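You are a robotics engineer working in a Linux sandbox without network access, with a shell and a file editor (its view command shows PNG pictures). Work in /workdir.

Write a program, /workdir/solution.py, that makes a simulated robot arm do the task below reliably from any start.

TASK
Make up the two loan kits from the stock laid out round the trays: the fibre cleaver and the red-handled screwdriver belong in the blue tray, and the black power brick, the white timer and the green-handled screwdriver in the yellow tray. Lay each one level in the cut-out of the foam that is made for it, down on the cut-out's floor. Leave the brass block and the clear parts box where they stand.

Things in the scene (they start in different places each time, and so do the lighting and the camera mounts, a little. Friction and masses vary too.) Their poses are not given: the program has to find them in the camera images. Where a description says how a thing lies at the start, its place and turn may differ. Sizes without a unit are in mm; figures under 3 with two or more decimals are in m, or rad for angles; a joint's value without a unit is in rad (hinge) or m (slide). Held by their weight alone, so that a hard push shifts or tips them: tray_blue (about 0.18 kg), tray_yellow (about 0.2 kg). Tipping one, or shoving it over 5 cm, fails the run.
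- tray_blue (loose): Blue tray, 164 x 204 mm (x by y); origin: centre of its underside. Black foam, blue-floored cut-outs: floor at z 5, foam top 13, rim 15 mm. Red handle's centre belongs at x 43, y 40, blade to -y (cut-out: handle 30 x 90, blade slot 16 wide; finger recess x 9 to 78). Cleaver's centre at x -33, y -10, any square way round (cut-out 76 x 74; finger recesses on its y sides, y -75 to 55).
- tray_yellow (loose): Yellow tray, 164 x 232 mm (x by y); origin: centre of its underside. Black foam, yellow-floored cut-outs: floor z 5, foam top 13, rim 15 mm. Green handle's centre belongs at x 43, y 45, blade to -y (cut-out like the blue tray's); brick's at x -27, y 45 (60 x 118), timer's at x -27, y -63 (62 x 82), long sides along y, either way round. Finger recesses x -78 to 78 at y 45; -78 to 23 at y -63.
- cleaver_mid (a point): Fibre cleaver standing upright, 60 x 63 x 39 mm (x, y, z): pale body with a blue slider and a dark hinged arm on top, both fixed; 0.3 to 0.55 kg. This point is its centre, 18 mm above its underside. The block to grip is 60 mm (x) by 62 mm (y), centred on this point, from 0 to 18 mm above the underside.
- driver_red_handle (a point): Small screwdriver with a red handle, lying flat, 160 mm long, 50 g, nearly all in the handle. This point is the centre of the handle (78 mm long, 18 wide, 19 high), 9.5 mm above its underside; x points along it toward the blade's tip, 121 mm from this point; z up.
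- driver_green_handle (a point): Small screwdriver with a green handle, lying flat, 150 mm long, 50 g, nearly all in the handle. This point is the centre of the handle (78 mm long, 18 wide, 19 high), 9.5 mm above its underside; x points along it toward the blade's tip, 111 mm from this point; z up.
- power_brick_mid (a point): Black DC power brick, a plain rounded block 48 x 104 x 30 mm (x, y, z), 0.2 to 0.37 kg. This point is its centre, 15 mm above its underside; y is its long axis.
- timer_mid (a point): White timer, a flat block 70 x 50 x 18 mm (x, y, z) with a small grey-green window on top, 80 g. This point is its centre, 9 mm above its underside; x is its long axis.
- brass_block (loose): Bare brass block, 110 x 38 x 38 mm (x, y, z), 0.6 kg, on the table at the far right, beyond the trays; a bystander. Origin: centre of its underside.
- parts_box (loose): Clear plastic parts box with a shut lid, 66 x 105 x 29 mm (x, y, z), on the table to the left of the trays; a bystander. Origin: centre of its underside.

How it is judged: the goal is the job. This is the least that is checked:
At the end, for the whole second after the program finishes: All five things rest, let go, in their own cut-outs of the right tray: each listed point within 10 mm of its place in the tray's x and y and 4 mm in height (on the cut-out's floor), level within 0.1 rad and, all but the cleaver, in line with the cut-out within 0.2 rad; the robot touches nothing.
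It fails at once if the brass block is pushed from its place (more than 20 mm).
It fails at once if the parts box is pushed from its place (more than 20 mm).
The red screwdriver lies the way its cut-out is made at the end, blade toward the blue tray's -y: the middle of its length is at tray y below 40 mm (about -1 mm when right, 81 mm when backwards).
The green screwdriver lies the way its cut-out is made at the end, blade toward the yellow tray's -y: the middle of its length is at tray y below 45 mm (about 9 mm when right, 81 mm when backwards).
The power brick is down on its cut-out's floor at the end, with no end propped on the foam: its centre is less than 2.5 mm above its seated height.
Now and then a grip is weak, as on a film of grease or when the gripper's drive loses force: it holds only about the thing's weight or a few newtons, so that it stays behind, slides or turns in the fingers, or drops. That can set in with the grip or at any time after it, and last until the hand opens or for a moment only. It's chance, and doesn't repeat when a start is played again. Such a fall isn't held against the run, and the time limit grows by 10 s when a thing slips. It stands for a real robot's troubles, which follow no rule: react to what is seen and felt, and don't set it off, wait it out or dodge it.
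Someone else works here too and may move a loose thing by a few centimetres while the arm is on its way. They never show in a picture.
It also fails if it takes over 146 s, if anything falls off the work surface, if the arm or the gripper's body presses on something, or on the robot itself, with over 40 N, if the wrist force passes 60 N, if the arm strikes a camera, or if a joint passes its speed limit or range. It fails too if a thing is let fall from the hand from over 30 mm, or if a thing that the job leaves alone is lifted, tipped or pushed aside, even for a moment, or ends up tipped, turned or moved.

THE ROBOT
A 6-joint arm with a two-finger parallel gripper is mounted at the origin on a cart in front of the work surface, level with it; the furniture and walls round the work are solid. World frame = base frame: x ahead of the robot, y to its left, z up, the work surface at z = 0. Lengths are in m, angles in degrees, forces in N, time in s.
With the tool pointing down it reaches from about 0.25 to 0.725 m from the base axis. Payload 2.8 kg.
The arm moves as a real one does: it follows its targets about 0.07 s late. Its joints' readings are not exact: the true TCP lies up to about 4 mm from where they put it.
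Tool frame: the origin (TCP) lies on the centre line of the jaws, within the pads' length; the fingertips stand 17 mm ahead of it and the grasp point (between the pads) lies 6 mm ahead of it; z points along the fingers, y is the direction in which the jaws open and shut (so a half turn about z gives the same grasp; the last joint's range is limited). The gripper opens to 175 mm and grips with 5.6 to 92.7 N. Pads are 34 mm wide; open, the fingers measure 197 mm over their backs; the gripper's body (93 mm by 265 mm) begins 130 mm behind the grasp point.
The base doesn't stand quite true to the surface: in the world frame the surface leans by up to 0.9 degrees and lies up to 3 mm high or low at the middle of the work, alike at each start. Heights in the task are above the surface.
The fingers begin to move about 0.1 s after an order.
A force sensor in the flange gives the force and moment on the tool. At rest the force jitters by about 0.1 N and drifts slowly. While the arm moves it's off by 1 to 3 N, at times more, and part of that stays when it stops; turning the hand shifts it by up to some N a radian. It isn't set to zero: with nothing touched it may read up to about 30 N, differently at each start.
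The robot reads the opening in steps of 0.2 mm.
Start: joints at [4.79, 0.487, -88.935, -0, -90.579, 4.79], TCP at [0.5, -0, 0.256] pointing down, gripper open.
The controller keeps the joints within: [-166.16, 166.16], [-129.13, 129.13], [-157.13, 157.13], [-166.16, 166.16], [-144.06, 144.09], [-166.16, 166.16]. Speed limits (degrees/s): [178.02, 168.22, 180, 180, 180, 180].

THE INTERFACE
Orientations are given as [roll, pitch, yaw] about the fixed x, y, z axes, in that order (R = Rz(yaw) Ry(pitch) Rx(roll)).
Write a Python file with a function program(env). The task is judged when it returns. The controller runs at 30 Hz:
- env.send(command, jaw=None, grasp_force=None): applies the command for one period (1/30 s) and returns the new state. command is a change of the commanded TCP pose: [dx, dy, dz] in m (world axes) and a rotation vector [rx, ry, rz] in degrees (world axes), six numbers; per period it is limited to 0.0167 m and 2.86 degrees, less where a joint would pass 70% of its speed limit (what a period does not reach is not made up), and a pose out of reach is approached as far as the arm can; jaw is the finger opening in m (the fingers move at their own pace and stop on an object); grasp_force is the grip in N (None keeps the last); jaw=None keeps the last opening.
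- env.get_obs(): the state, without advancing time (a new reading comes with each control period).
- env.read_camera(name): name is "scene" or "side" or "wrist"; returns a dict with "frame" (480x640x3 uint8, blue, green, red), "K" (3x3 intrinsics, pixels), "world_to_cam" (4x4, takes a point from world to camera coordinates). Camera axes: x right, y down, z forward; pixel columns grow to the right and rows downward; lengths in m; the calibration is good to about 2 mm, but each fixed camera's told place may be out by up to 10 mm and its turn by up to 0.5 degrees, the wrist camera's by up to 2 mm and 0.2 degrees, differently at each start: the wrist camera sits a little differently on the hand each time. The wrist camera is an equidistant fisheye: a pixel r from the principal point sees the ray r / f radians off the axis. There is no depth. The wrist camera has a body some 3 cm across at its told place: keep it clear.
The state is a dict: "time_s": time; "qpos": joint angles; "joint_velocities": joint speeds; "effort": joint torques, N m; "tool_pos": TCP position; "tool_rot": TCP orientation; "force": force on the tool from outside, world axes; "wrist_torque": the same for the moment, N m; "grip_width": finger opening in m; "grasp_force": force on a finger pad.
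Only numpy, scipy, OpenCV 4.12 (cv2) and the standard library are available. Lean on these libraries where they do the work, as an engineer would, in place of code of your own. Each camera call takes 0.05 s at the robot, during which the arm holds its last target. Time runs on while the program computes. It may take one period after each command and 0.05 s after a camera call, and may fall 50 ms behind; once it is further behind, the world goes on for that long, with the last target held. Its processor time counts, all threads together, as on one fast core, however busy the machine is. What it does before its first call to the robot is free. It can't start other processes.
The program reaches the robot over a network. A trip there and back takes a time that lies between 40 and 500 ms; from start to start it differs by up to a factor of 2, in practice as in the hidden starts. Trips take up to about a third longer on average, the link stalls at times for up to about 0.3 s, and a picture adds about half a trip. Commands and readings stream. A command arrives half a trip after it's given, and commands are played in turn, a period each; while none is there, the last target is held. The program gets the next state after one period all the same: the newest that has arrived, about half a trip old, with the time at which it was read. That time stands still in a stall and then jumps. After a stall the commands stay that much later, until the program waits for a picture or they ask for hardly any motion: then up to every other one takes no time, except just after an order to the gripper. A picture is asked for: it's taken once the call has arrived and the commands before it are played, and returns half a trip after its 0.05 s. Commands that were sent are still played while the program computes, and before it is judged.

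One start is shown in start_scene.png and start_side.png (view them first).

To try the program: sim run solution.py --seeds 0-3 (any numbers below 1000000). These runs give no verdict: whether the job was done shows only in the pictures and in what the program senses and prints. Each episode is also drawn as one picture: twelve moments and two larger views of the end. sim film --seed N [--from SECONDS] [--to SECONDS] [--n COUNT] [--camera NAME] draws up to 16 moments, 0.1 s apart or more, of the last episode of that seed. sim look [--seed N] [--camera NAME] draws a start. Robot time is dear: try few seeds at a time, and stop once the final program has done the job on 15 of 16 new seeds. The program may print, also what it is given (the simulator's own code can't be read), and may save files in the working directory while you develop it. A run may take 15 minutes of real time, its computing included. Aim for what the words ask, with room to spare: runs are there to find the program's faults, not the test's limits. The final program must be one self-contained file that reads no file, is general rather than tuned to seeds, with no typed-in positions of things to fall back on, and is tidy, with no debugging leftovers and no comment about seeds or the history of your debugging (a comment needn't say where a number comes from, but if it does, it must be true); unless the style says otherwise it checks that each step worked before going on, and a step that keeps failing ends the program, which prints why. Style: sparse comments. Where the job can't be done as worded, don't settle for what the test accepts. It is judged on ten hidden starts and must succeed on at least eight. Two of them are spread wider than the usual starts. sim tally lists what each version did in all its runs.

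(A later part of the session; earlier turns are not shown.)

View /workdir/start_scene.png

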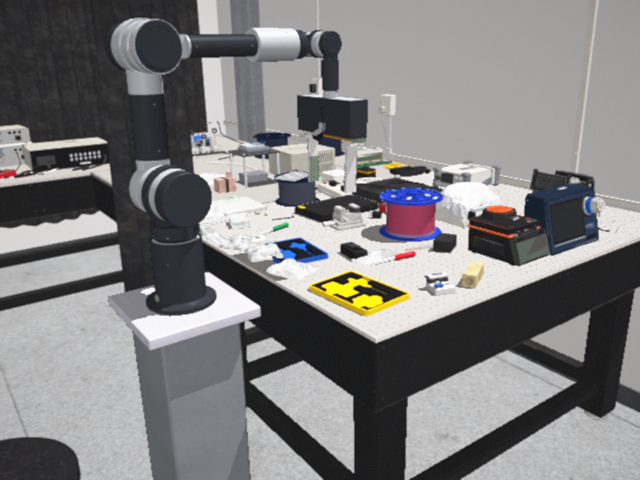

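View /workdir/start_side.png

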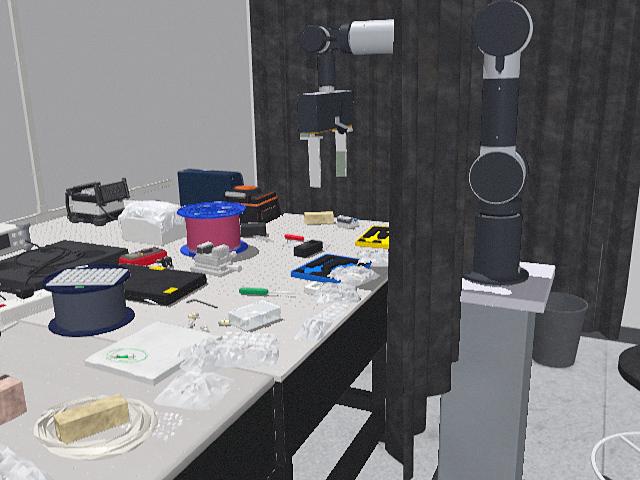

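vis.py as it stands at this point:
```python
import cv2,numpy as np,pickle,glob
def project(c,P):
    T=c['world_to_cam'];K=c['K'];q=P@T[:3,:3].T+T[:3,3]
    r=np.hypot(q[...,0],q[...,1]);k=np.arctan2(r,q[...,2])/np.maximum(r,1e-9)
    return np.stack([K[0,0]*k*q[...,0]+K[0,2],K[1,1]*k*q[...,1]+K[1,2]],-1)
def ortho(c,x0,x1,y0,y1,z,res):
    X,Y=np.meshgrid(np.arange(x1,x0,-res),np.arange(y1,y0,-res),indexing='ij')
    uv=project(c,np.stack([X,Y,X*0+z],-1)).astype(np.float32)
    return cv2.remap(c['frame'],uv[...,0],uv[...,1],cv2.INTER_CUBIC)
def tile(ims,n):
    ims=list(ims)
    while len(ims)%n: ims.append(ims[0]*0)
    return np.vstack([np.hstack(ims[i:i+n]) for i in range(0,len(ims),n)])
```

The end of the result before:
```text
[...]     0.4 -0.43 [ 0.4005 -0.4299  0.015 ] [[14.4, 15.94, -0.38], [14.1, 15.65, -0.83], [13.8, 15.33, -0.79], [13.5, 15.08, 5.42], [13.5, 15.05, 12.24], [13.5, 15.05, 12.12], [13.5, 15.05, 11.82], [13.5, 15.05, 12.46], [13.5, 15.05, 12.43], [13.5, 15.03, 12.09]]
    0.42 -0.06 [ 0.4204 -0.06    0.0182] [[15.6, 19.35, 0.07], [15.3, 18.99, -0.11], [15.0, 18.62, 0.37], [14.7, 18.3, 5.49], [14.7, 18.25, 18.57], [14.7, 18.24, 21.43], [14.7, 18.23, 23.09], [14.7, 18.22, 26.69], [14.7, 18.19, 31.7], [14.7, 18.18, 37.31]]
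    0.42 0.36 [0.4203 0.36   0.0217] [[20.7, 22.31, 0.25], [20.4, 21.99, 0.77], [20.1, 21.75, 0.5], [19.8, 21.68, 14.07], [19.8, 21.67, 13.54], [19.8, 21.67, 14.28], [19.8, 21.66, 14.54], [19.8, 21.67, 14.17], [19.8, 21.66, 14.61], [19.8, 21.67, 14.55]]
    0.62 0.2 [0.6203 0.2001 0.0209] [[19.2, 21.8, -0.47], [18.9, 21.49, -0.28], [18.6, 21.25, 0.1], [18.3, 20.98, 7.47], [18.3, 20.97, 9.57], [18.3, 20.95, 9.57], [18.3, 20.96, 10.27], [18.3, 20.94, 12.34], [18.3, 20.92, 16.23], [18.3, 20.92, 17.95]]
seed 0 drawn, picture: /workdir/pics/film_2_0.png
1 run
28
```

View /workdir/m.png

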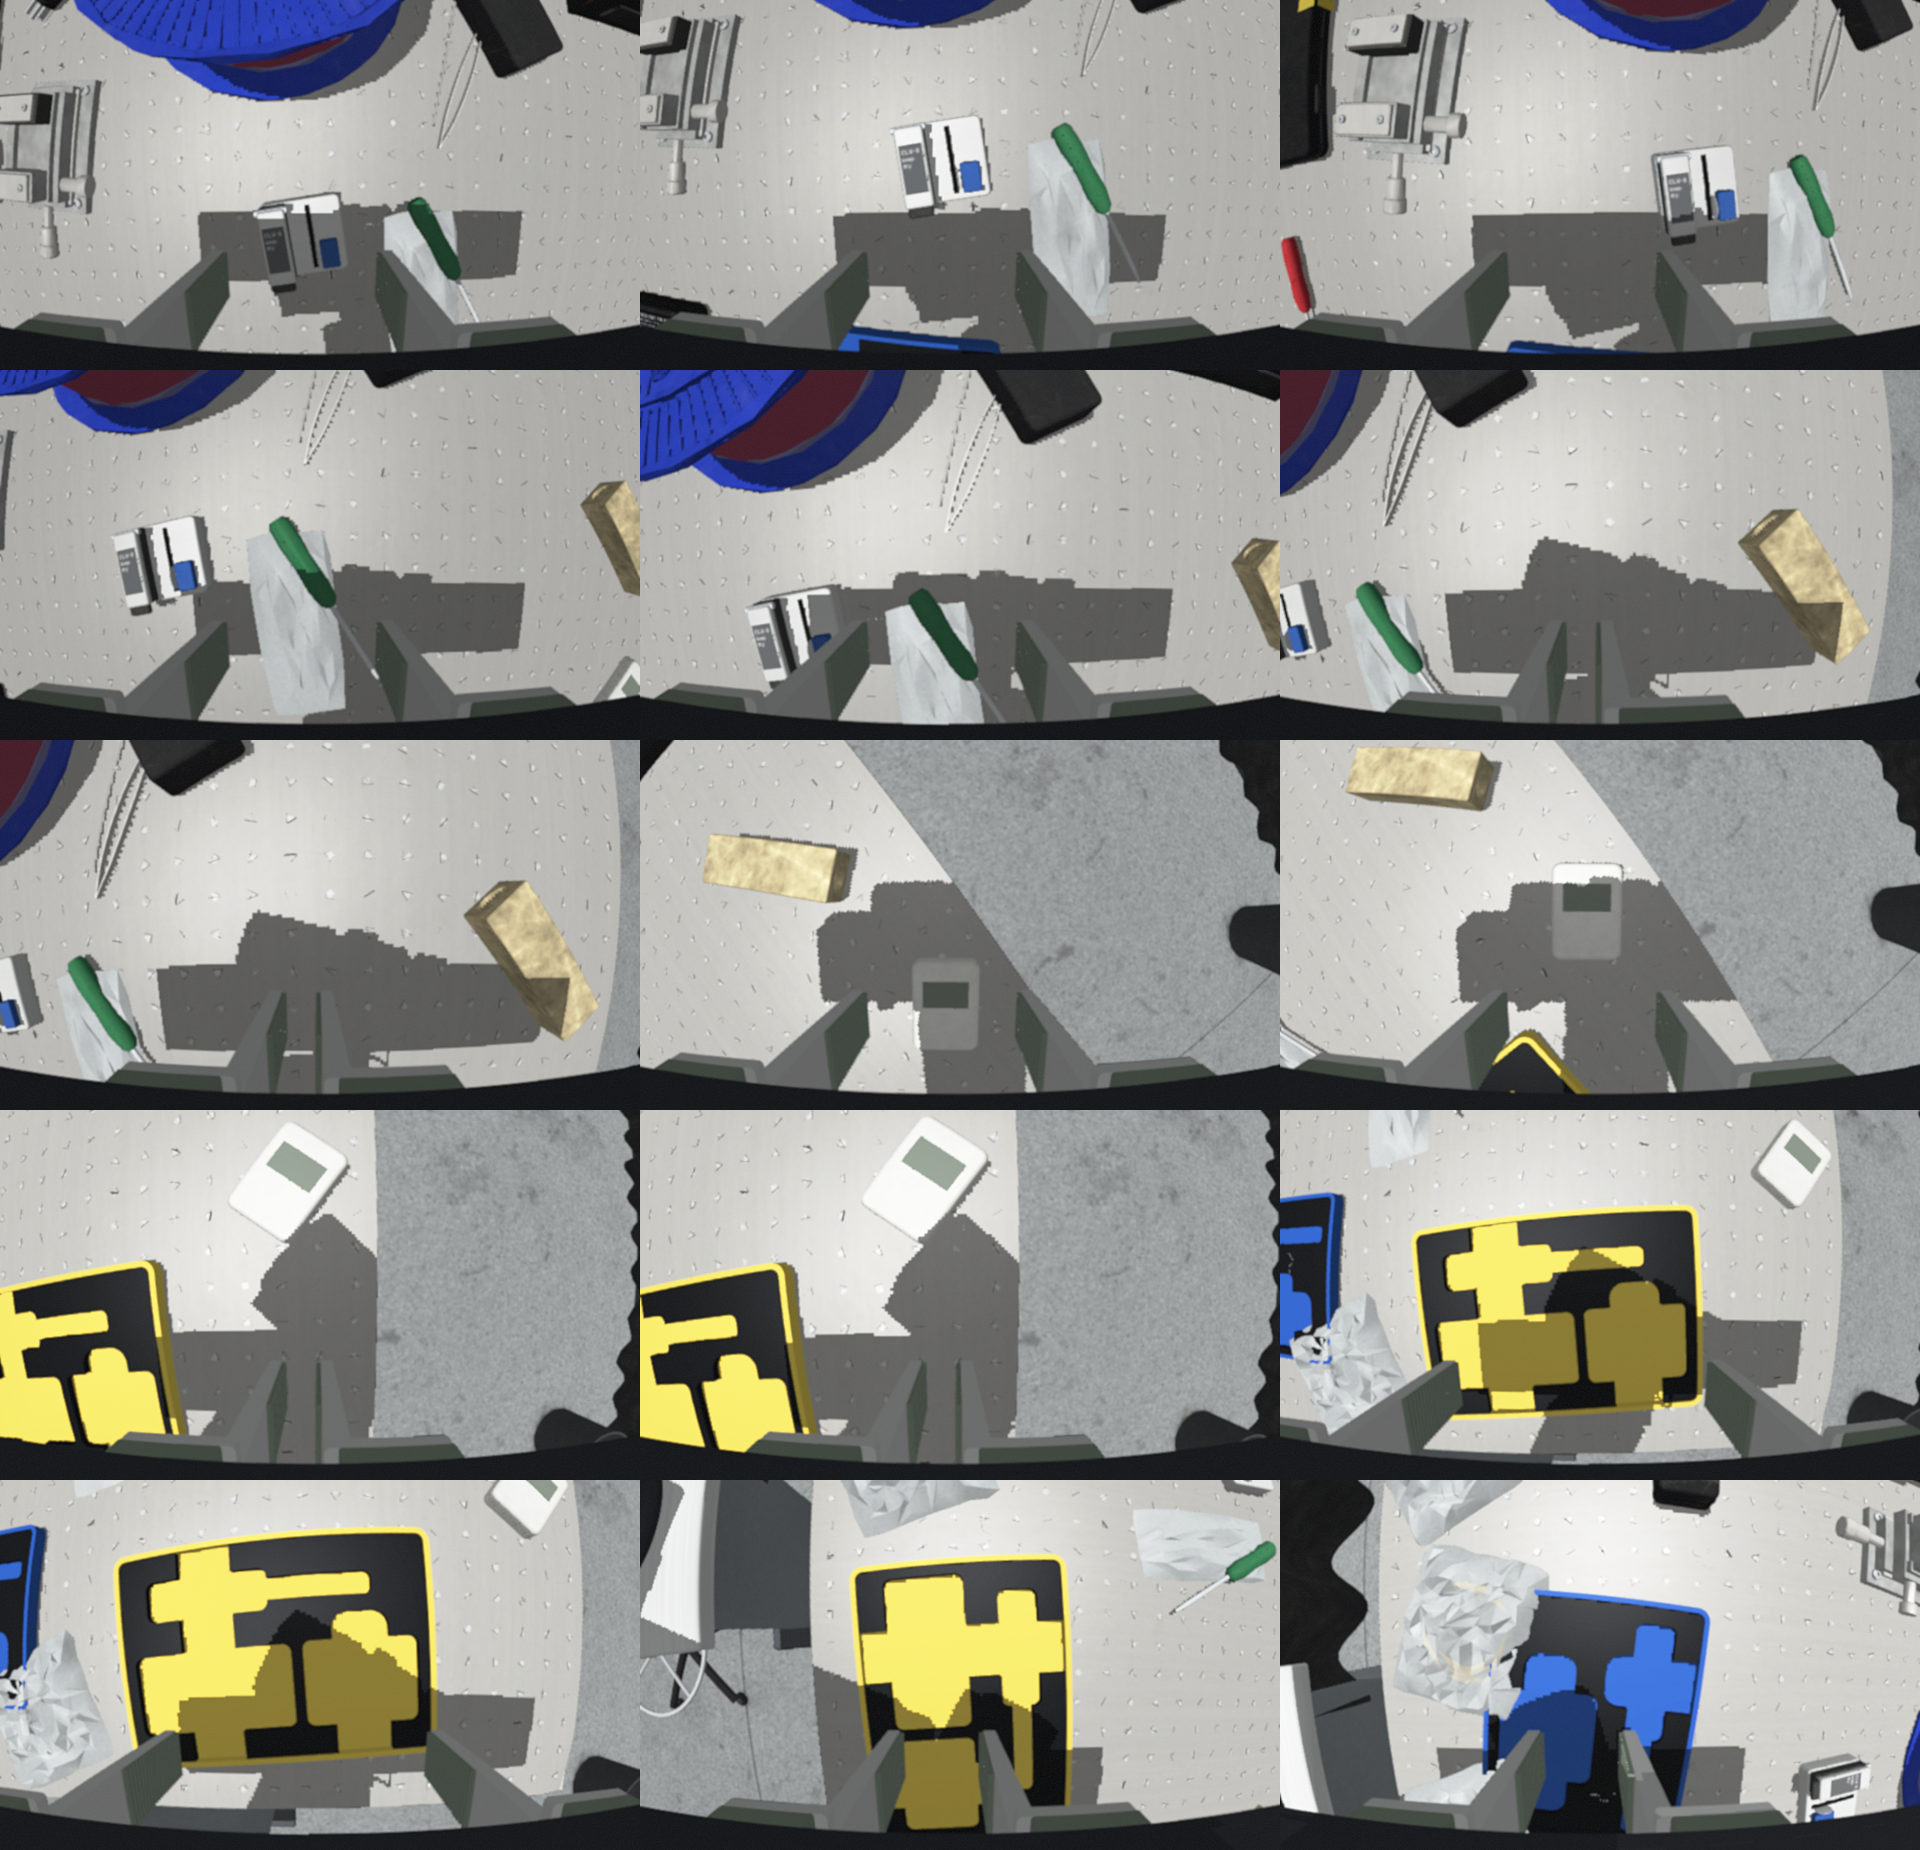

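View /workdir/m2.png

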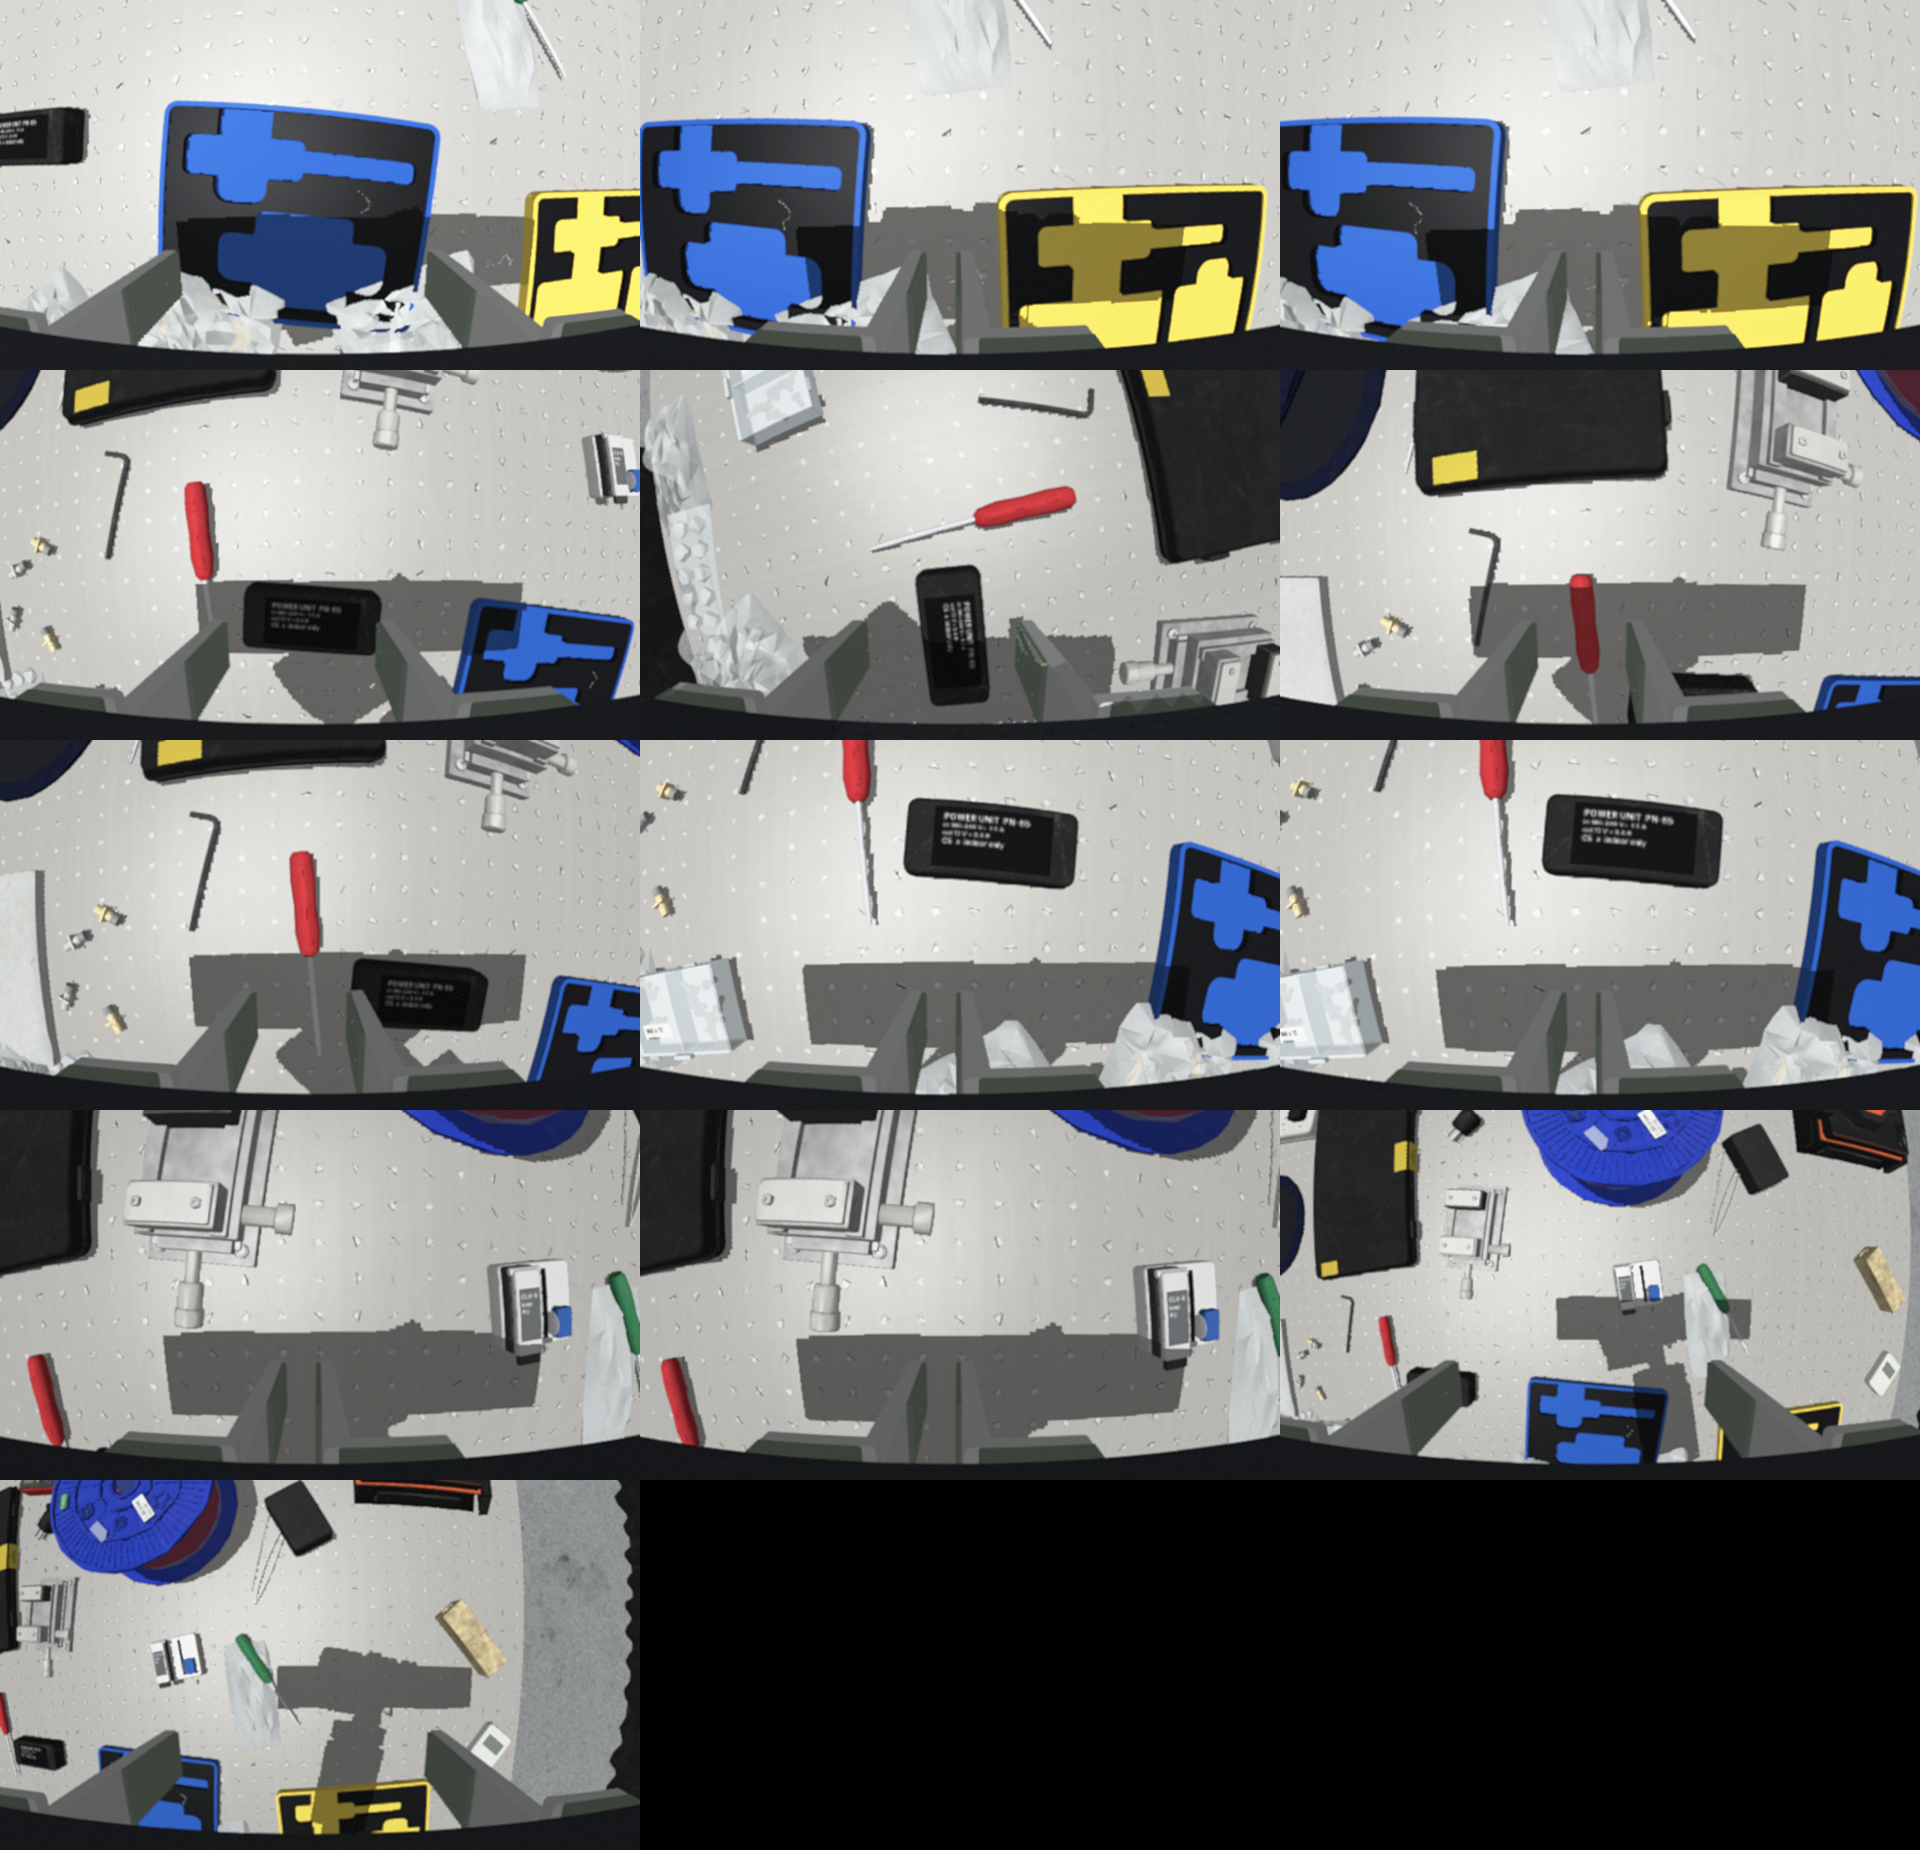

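```bash
cd /workdir; cat >> vis.py <<'E'
def plane(x,y): return .00185+.003*(x-.42)+.0083*y
def local(c,x,y,yaw,z,hx,hy,res=.0002,grid=.01):
    a=np.radians(yaw);U,V=np.meshgrid(np.arange(hx,-hx,-res),np.arange(hy,-hy,-res),indexing='ij')
    X=x+U*np.cos(a)-V*np.sin(a);Y=y+U*np.sin(a)+V*np.cos(a)
    uv=project(c,np.stack([X,Y,plane(X,Y)+z],-1)).astype(np.float32)
    o=cv2.remap(c['frame'],uv[...,0],uv[...,1],cv2.INTER_CUBIC);g=o.copy()
    for k in range(-20,21):
        col=(0,0,255) if k==0 else (0,160,255)
        cv2.line(g,(0,int(round((hx-k*grid)/res))),(9999,int(round((hx-k*grid)/res))),col);cv2.line(g,(int(round((hy-k*grid)/res)),0),(int(round((hy-k*grid)/res)),9999),col)
    return cv2.addWeighted(o,.7,g,.3,0)
E
python -c "
from vis import *
from scipy.optimize import least_squares
np.set_printoptions(precision=4,suppress=True,linewidth=150)
r,l=pickle.load(open('d/ex2.pkl','rb'))
q=np.radians([s['qpos'] for p,s in l]);P=np.array([s['tool_pos'] for p,s in l])
def fk(a,q):
    h,l1,l2,o1,o2,t,d=a;A=q[:,1];B=q[:,1]-q[:,2];C=B-q[:,4]
    R=l1*np.sin(A)+o1*np.cos(A)+l2*np.sin(B)+o2*np.cos(B)+t*np.sin(C);Z=h+l1*np.cos(A)-o1*np.sin(A)+l2*np.cos(B)-o2*np.sin(B)+t*np.cos(C)
    return np.c_[R*np.cos(q[:,0])-d*np.sin(q[:,0]),R*np.sin(q[:,0])+d*np.cos(q[:,0]),Z]
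f=least_squares(lambda a:(fk(a,q)-P).ravel(),[.3,.4,.4,0,0,.4,0]);print(f.x,np.abs(f.fun).max())
for i in range(0,110,2): print(i,round(l[i][1]['time_s'],3),l[i][0],l[i][1]['tool_pos']-l[i][0],l[i][1]['force'])
from scipy.spatial.transform import Rotation as Ro
for n,c,s in r[:6]:
    T=np.eye(4);T[:3,:3]=Ro.from_euler('xyz',s['tool_rot'],degrees=True).as_matrix();T[:3,3]=s['tool_pos']
    M=np.linalg.inv(c['world_to_cam']@T);print(M[:3,3],Ro.from_matrix(M[:3,:3]).as_euler('xyz',degrees=True))
ims=[local(r[i][1],.668,.032,8,z,.05,.05) for z in (.018,.028,.039) for i in (0,1,2,3)]
cv2.imwrite('m.png',tile(ims,4))
"
```

View /workdir/m.png

```text
[ 0.2889  0.3514  0.4953 -0.      0.      0.3898 -0.0417] 0.0003309454384276822
0 0.017 [0.5002 0.0001 0.2543] [-0.0006 -0.0001  0.0006] [  9.3444  17.7204 -29.5508]
2 0.083 [0.5045 0.001  0.2497] [-0.0048 -0.001   0.0052] [  8.9516  17.281  -29.4155]
4 0.15 [0.5123 0.0027 0.2411] [-0.0116 -0.0026  0.0129] [  6.7944  18.0122 -27.8749]
6 0.208 [0.5232 0.005  0.2293] [-0.0175 -0.0043  0.021 ] [  6.0623  18.074  -26.7807]
8 0.283 [0.5364 0.0078 0.2148] [-0.0202 -0.0053  0.0251] [  8.4802  15.3954 -28.0978]
10 0.342 [0.5514 0.011  0.1985] [-0.0249 -0.0064  0.03  ] [  7.1543  19.2513 -27.485 ]
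12 0.417 [0.5674 0.0144 0.181 ] [-0.0256 -0.0065  0.0301] [  6.4946  17.47   -28.9252]
14 0.483 [0.584  0.0179 0.1629] [-0.0268 -0.0068  0.0309] [  9.2293  17.2168 -28.5995]
16 0.542 [0.6004 0.0214 0.1451] [-0.0291 -0.0073  0.0329] [  7.8325  17.7808 -31.8208]
18 0.617 [0.616  0.0247 0.1281] [-0.0262 -0.0067  0.0292] [  7.7267  18.4251 -30.4292]
20 0.683 [0.6301 0.0277 0.1126] [-0.0244 -0.0063  0.0265] [  6.8368  18.6456 -29.4407]
22 0.75 [0.6423 0.0302 0.0994] [-0.0216 -0.0057  0.0227] [  7.1845  16.4988 -28.8911]
24 0.817 [0.6517 0.0322 0.0891] [-0.0177 -0.0049  0.0178] [  7.7144  17.6836 -29.6608]
26 0.883 [0.6578 0.0335 0.0824] [-0.0129 -0.0039  0.0116] [  9.0608  17.1562 -31.5659]
28 0.95 [0.66  0.034 0.08 ] [-0.007  -0.0026  0.0044] [  9.8962  16.8405 -31.8082]
30 1.017 [0.66  0.034 0.08 ] [-0.0026 -0.0016 -0.0014] [ 11.2528  18.0191 -32.044 ]
32 1.083 [0.66  0.034 0.08 ] [-0.0014 -0.0012 -0.0024] [  8.8182  17.9548 -30.0664]
34 1.15 [0.66  0.034 0.08 ] [-0.0011 -0.0009 -0.0017] [  9.4937  17.7096 -29.5642]
36 1.217 [0.66  0.034 0.08 ] [-0.0007 -0.0007 -0.0006] [  9.5285  17.9799 -29.8851]
38 1.283 [0.66  0.034 0.08 ] [-0.0005 -0.0005  0.0002] [  9.0043  17.4939 -29.2961]
40 1.467 [0.6538 0.034  0.079 ] [ 0.0064 -0.0001  0.0018] [  9.179   17.864  -29.6049]
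42 1.525 [0.6389 0.034  0.0765] [0.0214 0.0001 0.0047] [ 11.7745  18.0415 -27.887 ]
44 1.6 [0.6211 0.034  0.0735] [0.0311 0.0001 0.0053] [ 13.3901  19.2768 -28.9384]
46 1.667 [0.6062 0.034  0.071 ] [ 0.029  -0.      0.0043] [ 10.9364  16.9331 -30.1378]
48 1.733 [0.6   0.034 0.07 ] [ 0.0167 -0.0001  0.0033] [  8.1235  18.7395 -30.7754]
50 1.8 [0.6   0.034 0.07 ] [0.0038 0.0001 0.0034] [  4.1306  18.0711 -30.7642]
52 1.867 [0.6   0.034 0.07 ] [0.0006 0.0004 0.0047] [  7.1549  17.8075 -28.9112]
54 1.925 [0.6   0.034 0.07 ] [0.0017 0.0006 0.0045] [ 10.4378  18.1935 -29.2338]
56 2.0 [0.6   0.034 0.07 ] [0.0015 0.0005 0.0029] [  9.3463  17.6933 -29.732 ]
58 2.067 [0.6   0.034 0.07 ] [0.0011 0.0005 0.0015] [  9.2357  17.4411 -30.6635]
60 2.25 [0.6017 0.0415 0.07  ] [-0.001  -0.0071  0.0006] [  8.8294  18.2004 -30.0799]
62 2.308 [0.606  0.0598 0.07  ] [-0.0049 -0.0245  0.0005] [  7.8408  15.1624 -29.4166]
64 2.383 [0.6114 0.0828 0.07  ] [-0.0064 -0.0369  0.001 ] [  7.3404  12.4131 -30.7155]
66 2.45 [0.6163 0.1043 0.07  ] [-0.006  -0.0386  0.0016] [  8.4735  17.0746 -30.001 ]
68 2.517 [0.6195 0.118  0.07  ] [-0.0035 -0.0284  0.0015] [  8.3281  18.1291 -29.7914]
70 2.583 [0.62 0.12 0.07] [ 0.0005 -0.0095  0.0008] [  9.8273  21.7854 -29.0966]
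72 2.65 [0.62 0.12 0.07] [ 0.0021  0.0017 -0.0004] [ 10.8706  22.3504 -29.8702]
74 2.717 [0.62 0.12 0.07] [ 0.0011  0.0029 -0.0009] [  9.1002  17.0248 -30.3387]
76 2.783 [0.62 0.12 0.07] [ 0.0007  0.0023 -0.0008] [  9.8041  17.8617 -30.3983]
78 2.85 [0.62 0.12 0.07] [ 0.0009  0.0014 -0.0004] [  8.8567  17.1213 -29.7588]
80 3.033 [0.62  0.119 0.07 ] [0.0009 0.0011 0.0006] [  9.4008  17.4901 -29.9415]
82 3.1 [0.62   0.1117 0.07  ] [0.0007 0.0082 0.0006] [  9.8046  19.4143 -29.6397]
84 3.167 [0.62   0.0982 0.07  ] [0.0003 0.0187 0.0005] [  8.7209  20.6384 -30.4942]
86 3.233 [0.62   0.0801 0.07  ] [-0.0005  0.0278  0.0003] [  9.7441  20.02   -30.5173]
88 3.3 [0.62   0.0586 0.07  ] [-0.0014  0.0339  0.0003] [  9.1262  19.1184 -30.3745]
90 3.367 [0.62   0.0351 0.07  ] [-0.0016  0.0375  0.0005] [  8.6906  17.4399 -29.9095]
92 3.433 [0.62   0.0109 0.07  ] [-0.0015  0.039   0.0007] [  8.6836  18.8925 -27.9486]
94 3.492 [ 0.62   -0.0126  0.07  ] [-0.0015  0.0412  0.0009] [  9.3605  19.4603 -30.7288]
96 3.567 [ 0.62   -0.0341  0.07  ] [-0.0015  0.0352  0.0011] [  9.1249  15.1789 -29.7715]
98 3.633 [ 0.62   -0.0522  0.07  ] [-0.0019  0.03    0.0011] [  7.9203  16.5121 -32.2286]
100 3.7 [ 0.62   -0.0657  0.07  ] [-0.0025  0.0227  0.0014] [  8.5938  15.4302 -29.272 ]
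102 3.767 [ 0.62  -0.073  0.07 ] [-0.0022  0.0131  0.0018] [  9.2824  14.93   -28.9177]
104 3.833 [ 0.62  -0.074  0.07 ] [-0.0017  0.0025  0.0019] [  9.5887  14.5108 -28.9308]
106 3.9 [ 0.62  -0.074  0.07 ] [-0.0013 -0.0024  0.0016] [  9.2587  14.9474 -30.3182]
108 3.967 [ 0.62  -0.074  0.07 ] [-0.001  -0.0025  0.0012] [  8.7348  17.2187 -30.0974]
[ 0.0765  0.0137 -0.2241] [-12.2717   0.0388  90.0157]
[ 0.0766  0.0135 -0.2248] [-12.1918   0.0291  90.0065]
[ 0.0768  0.013  -0.2241] [-12.2248   0.0331  89.9716]
[ 0.0765  0.0139 -0.2245] [-12.2219   0.0328  90.0439]
[ 0.0768  0.0135 -0.2244] [-12.2096   0.0333  89.999 ]
[ 0.0765  0.0135 -0.2238] [-12.2804   0.0171  90.0067]
```

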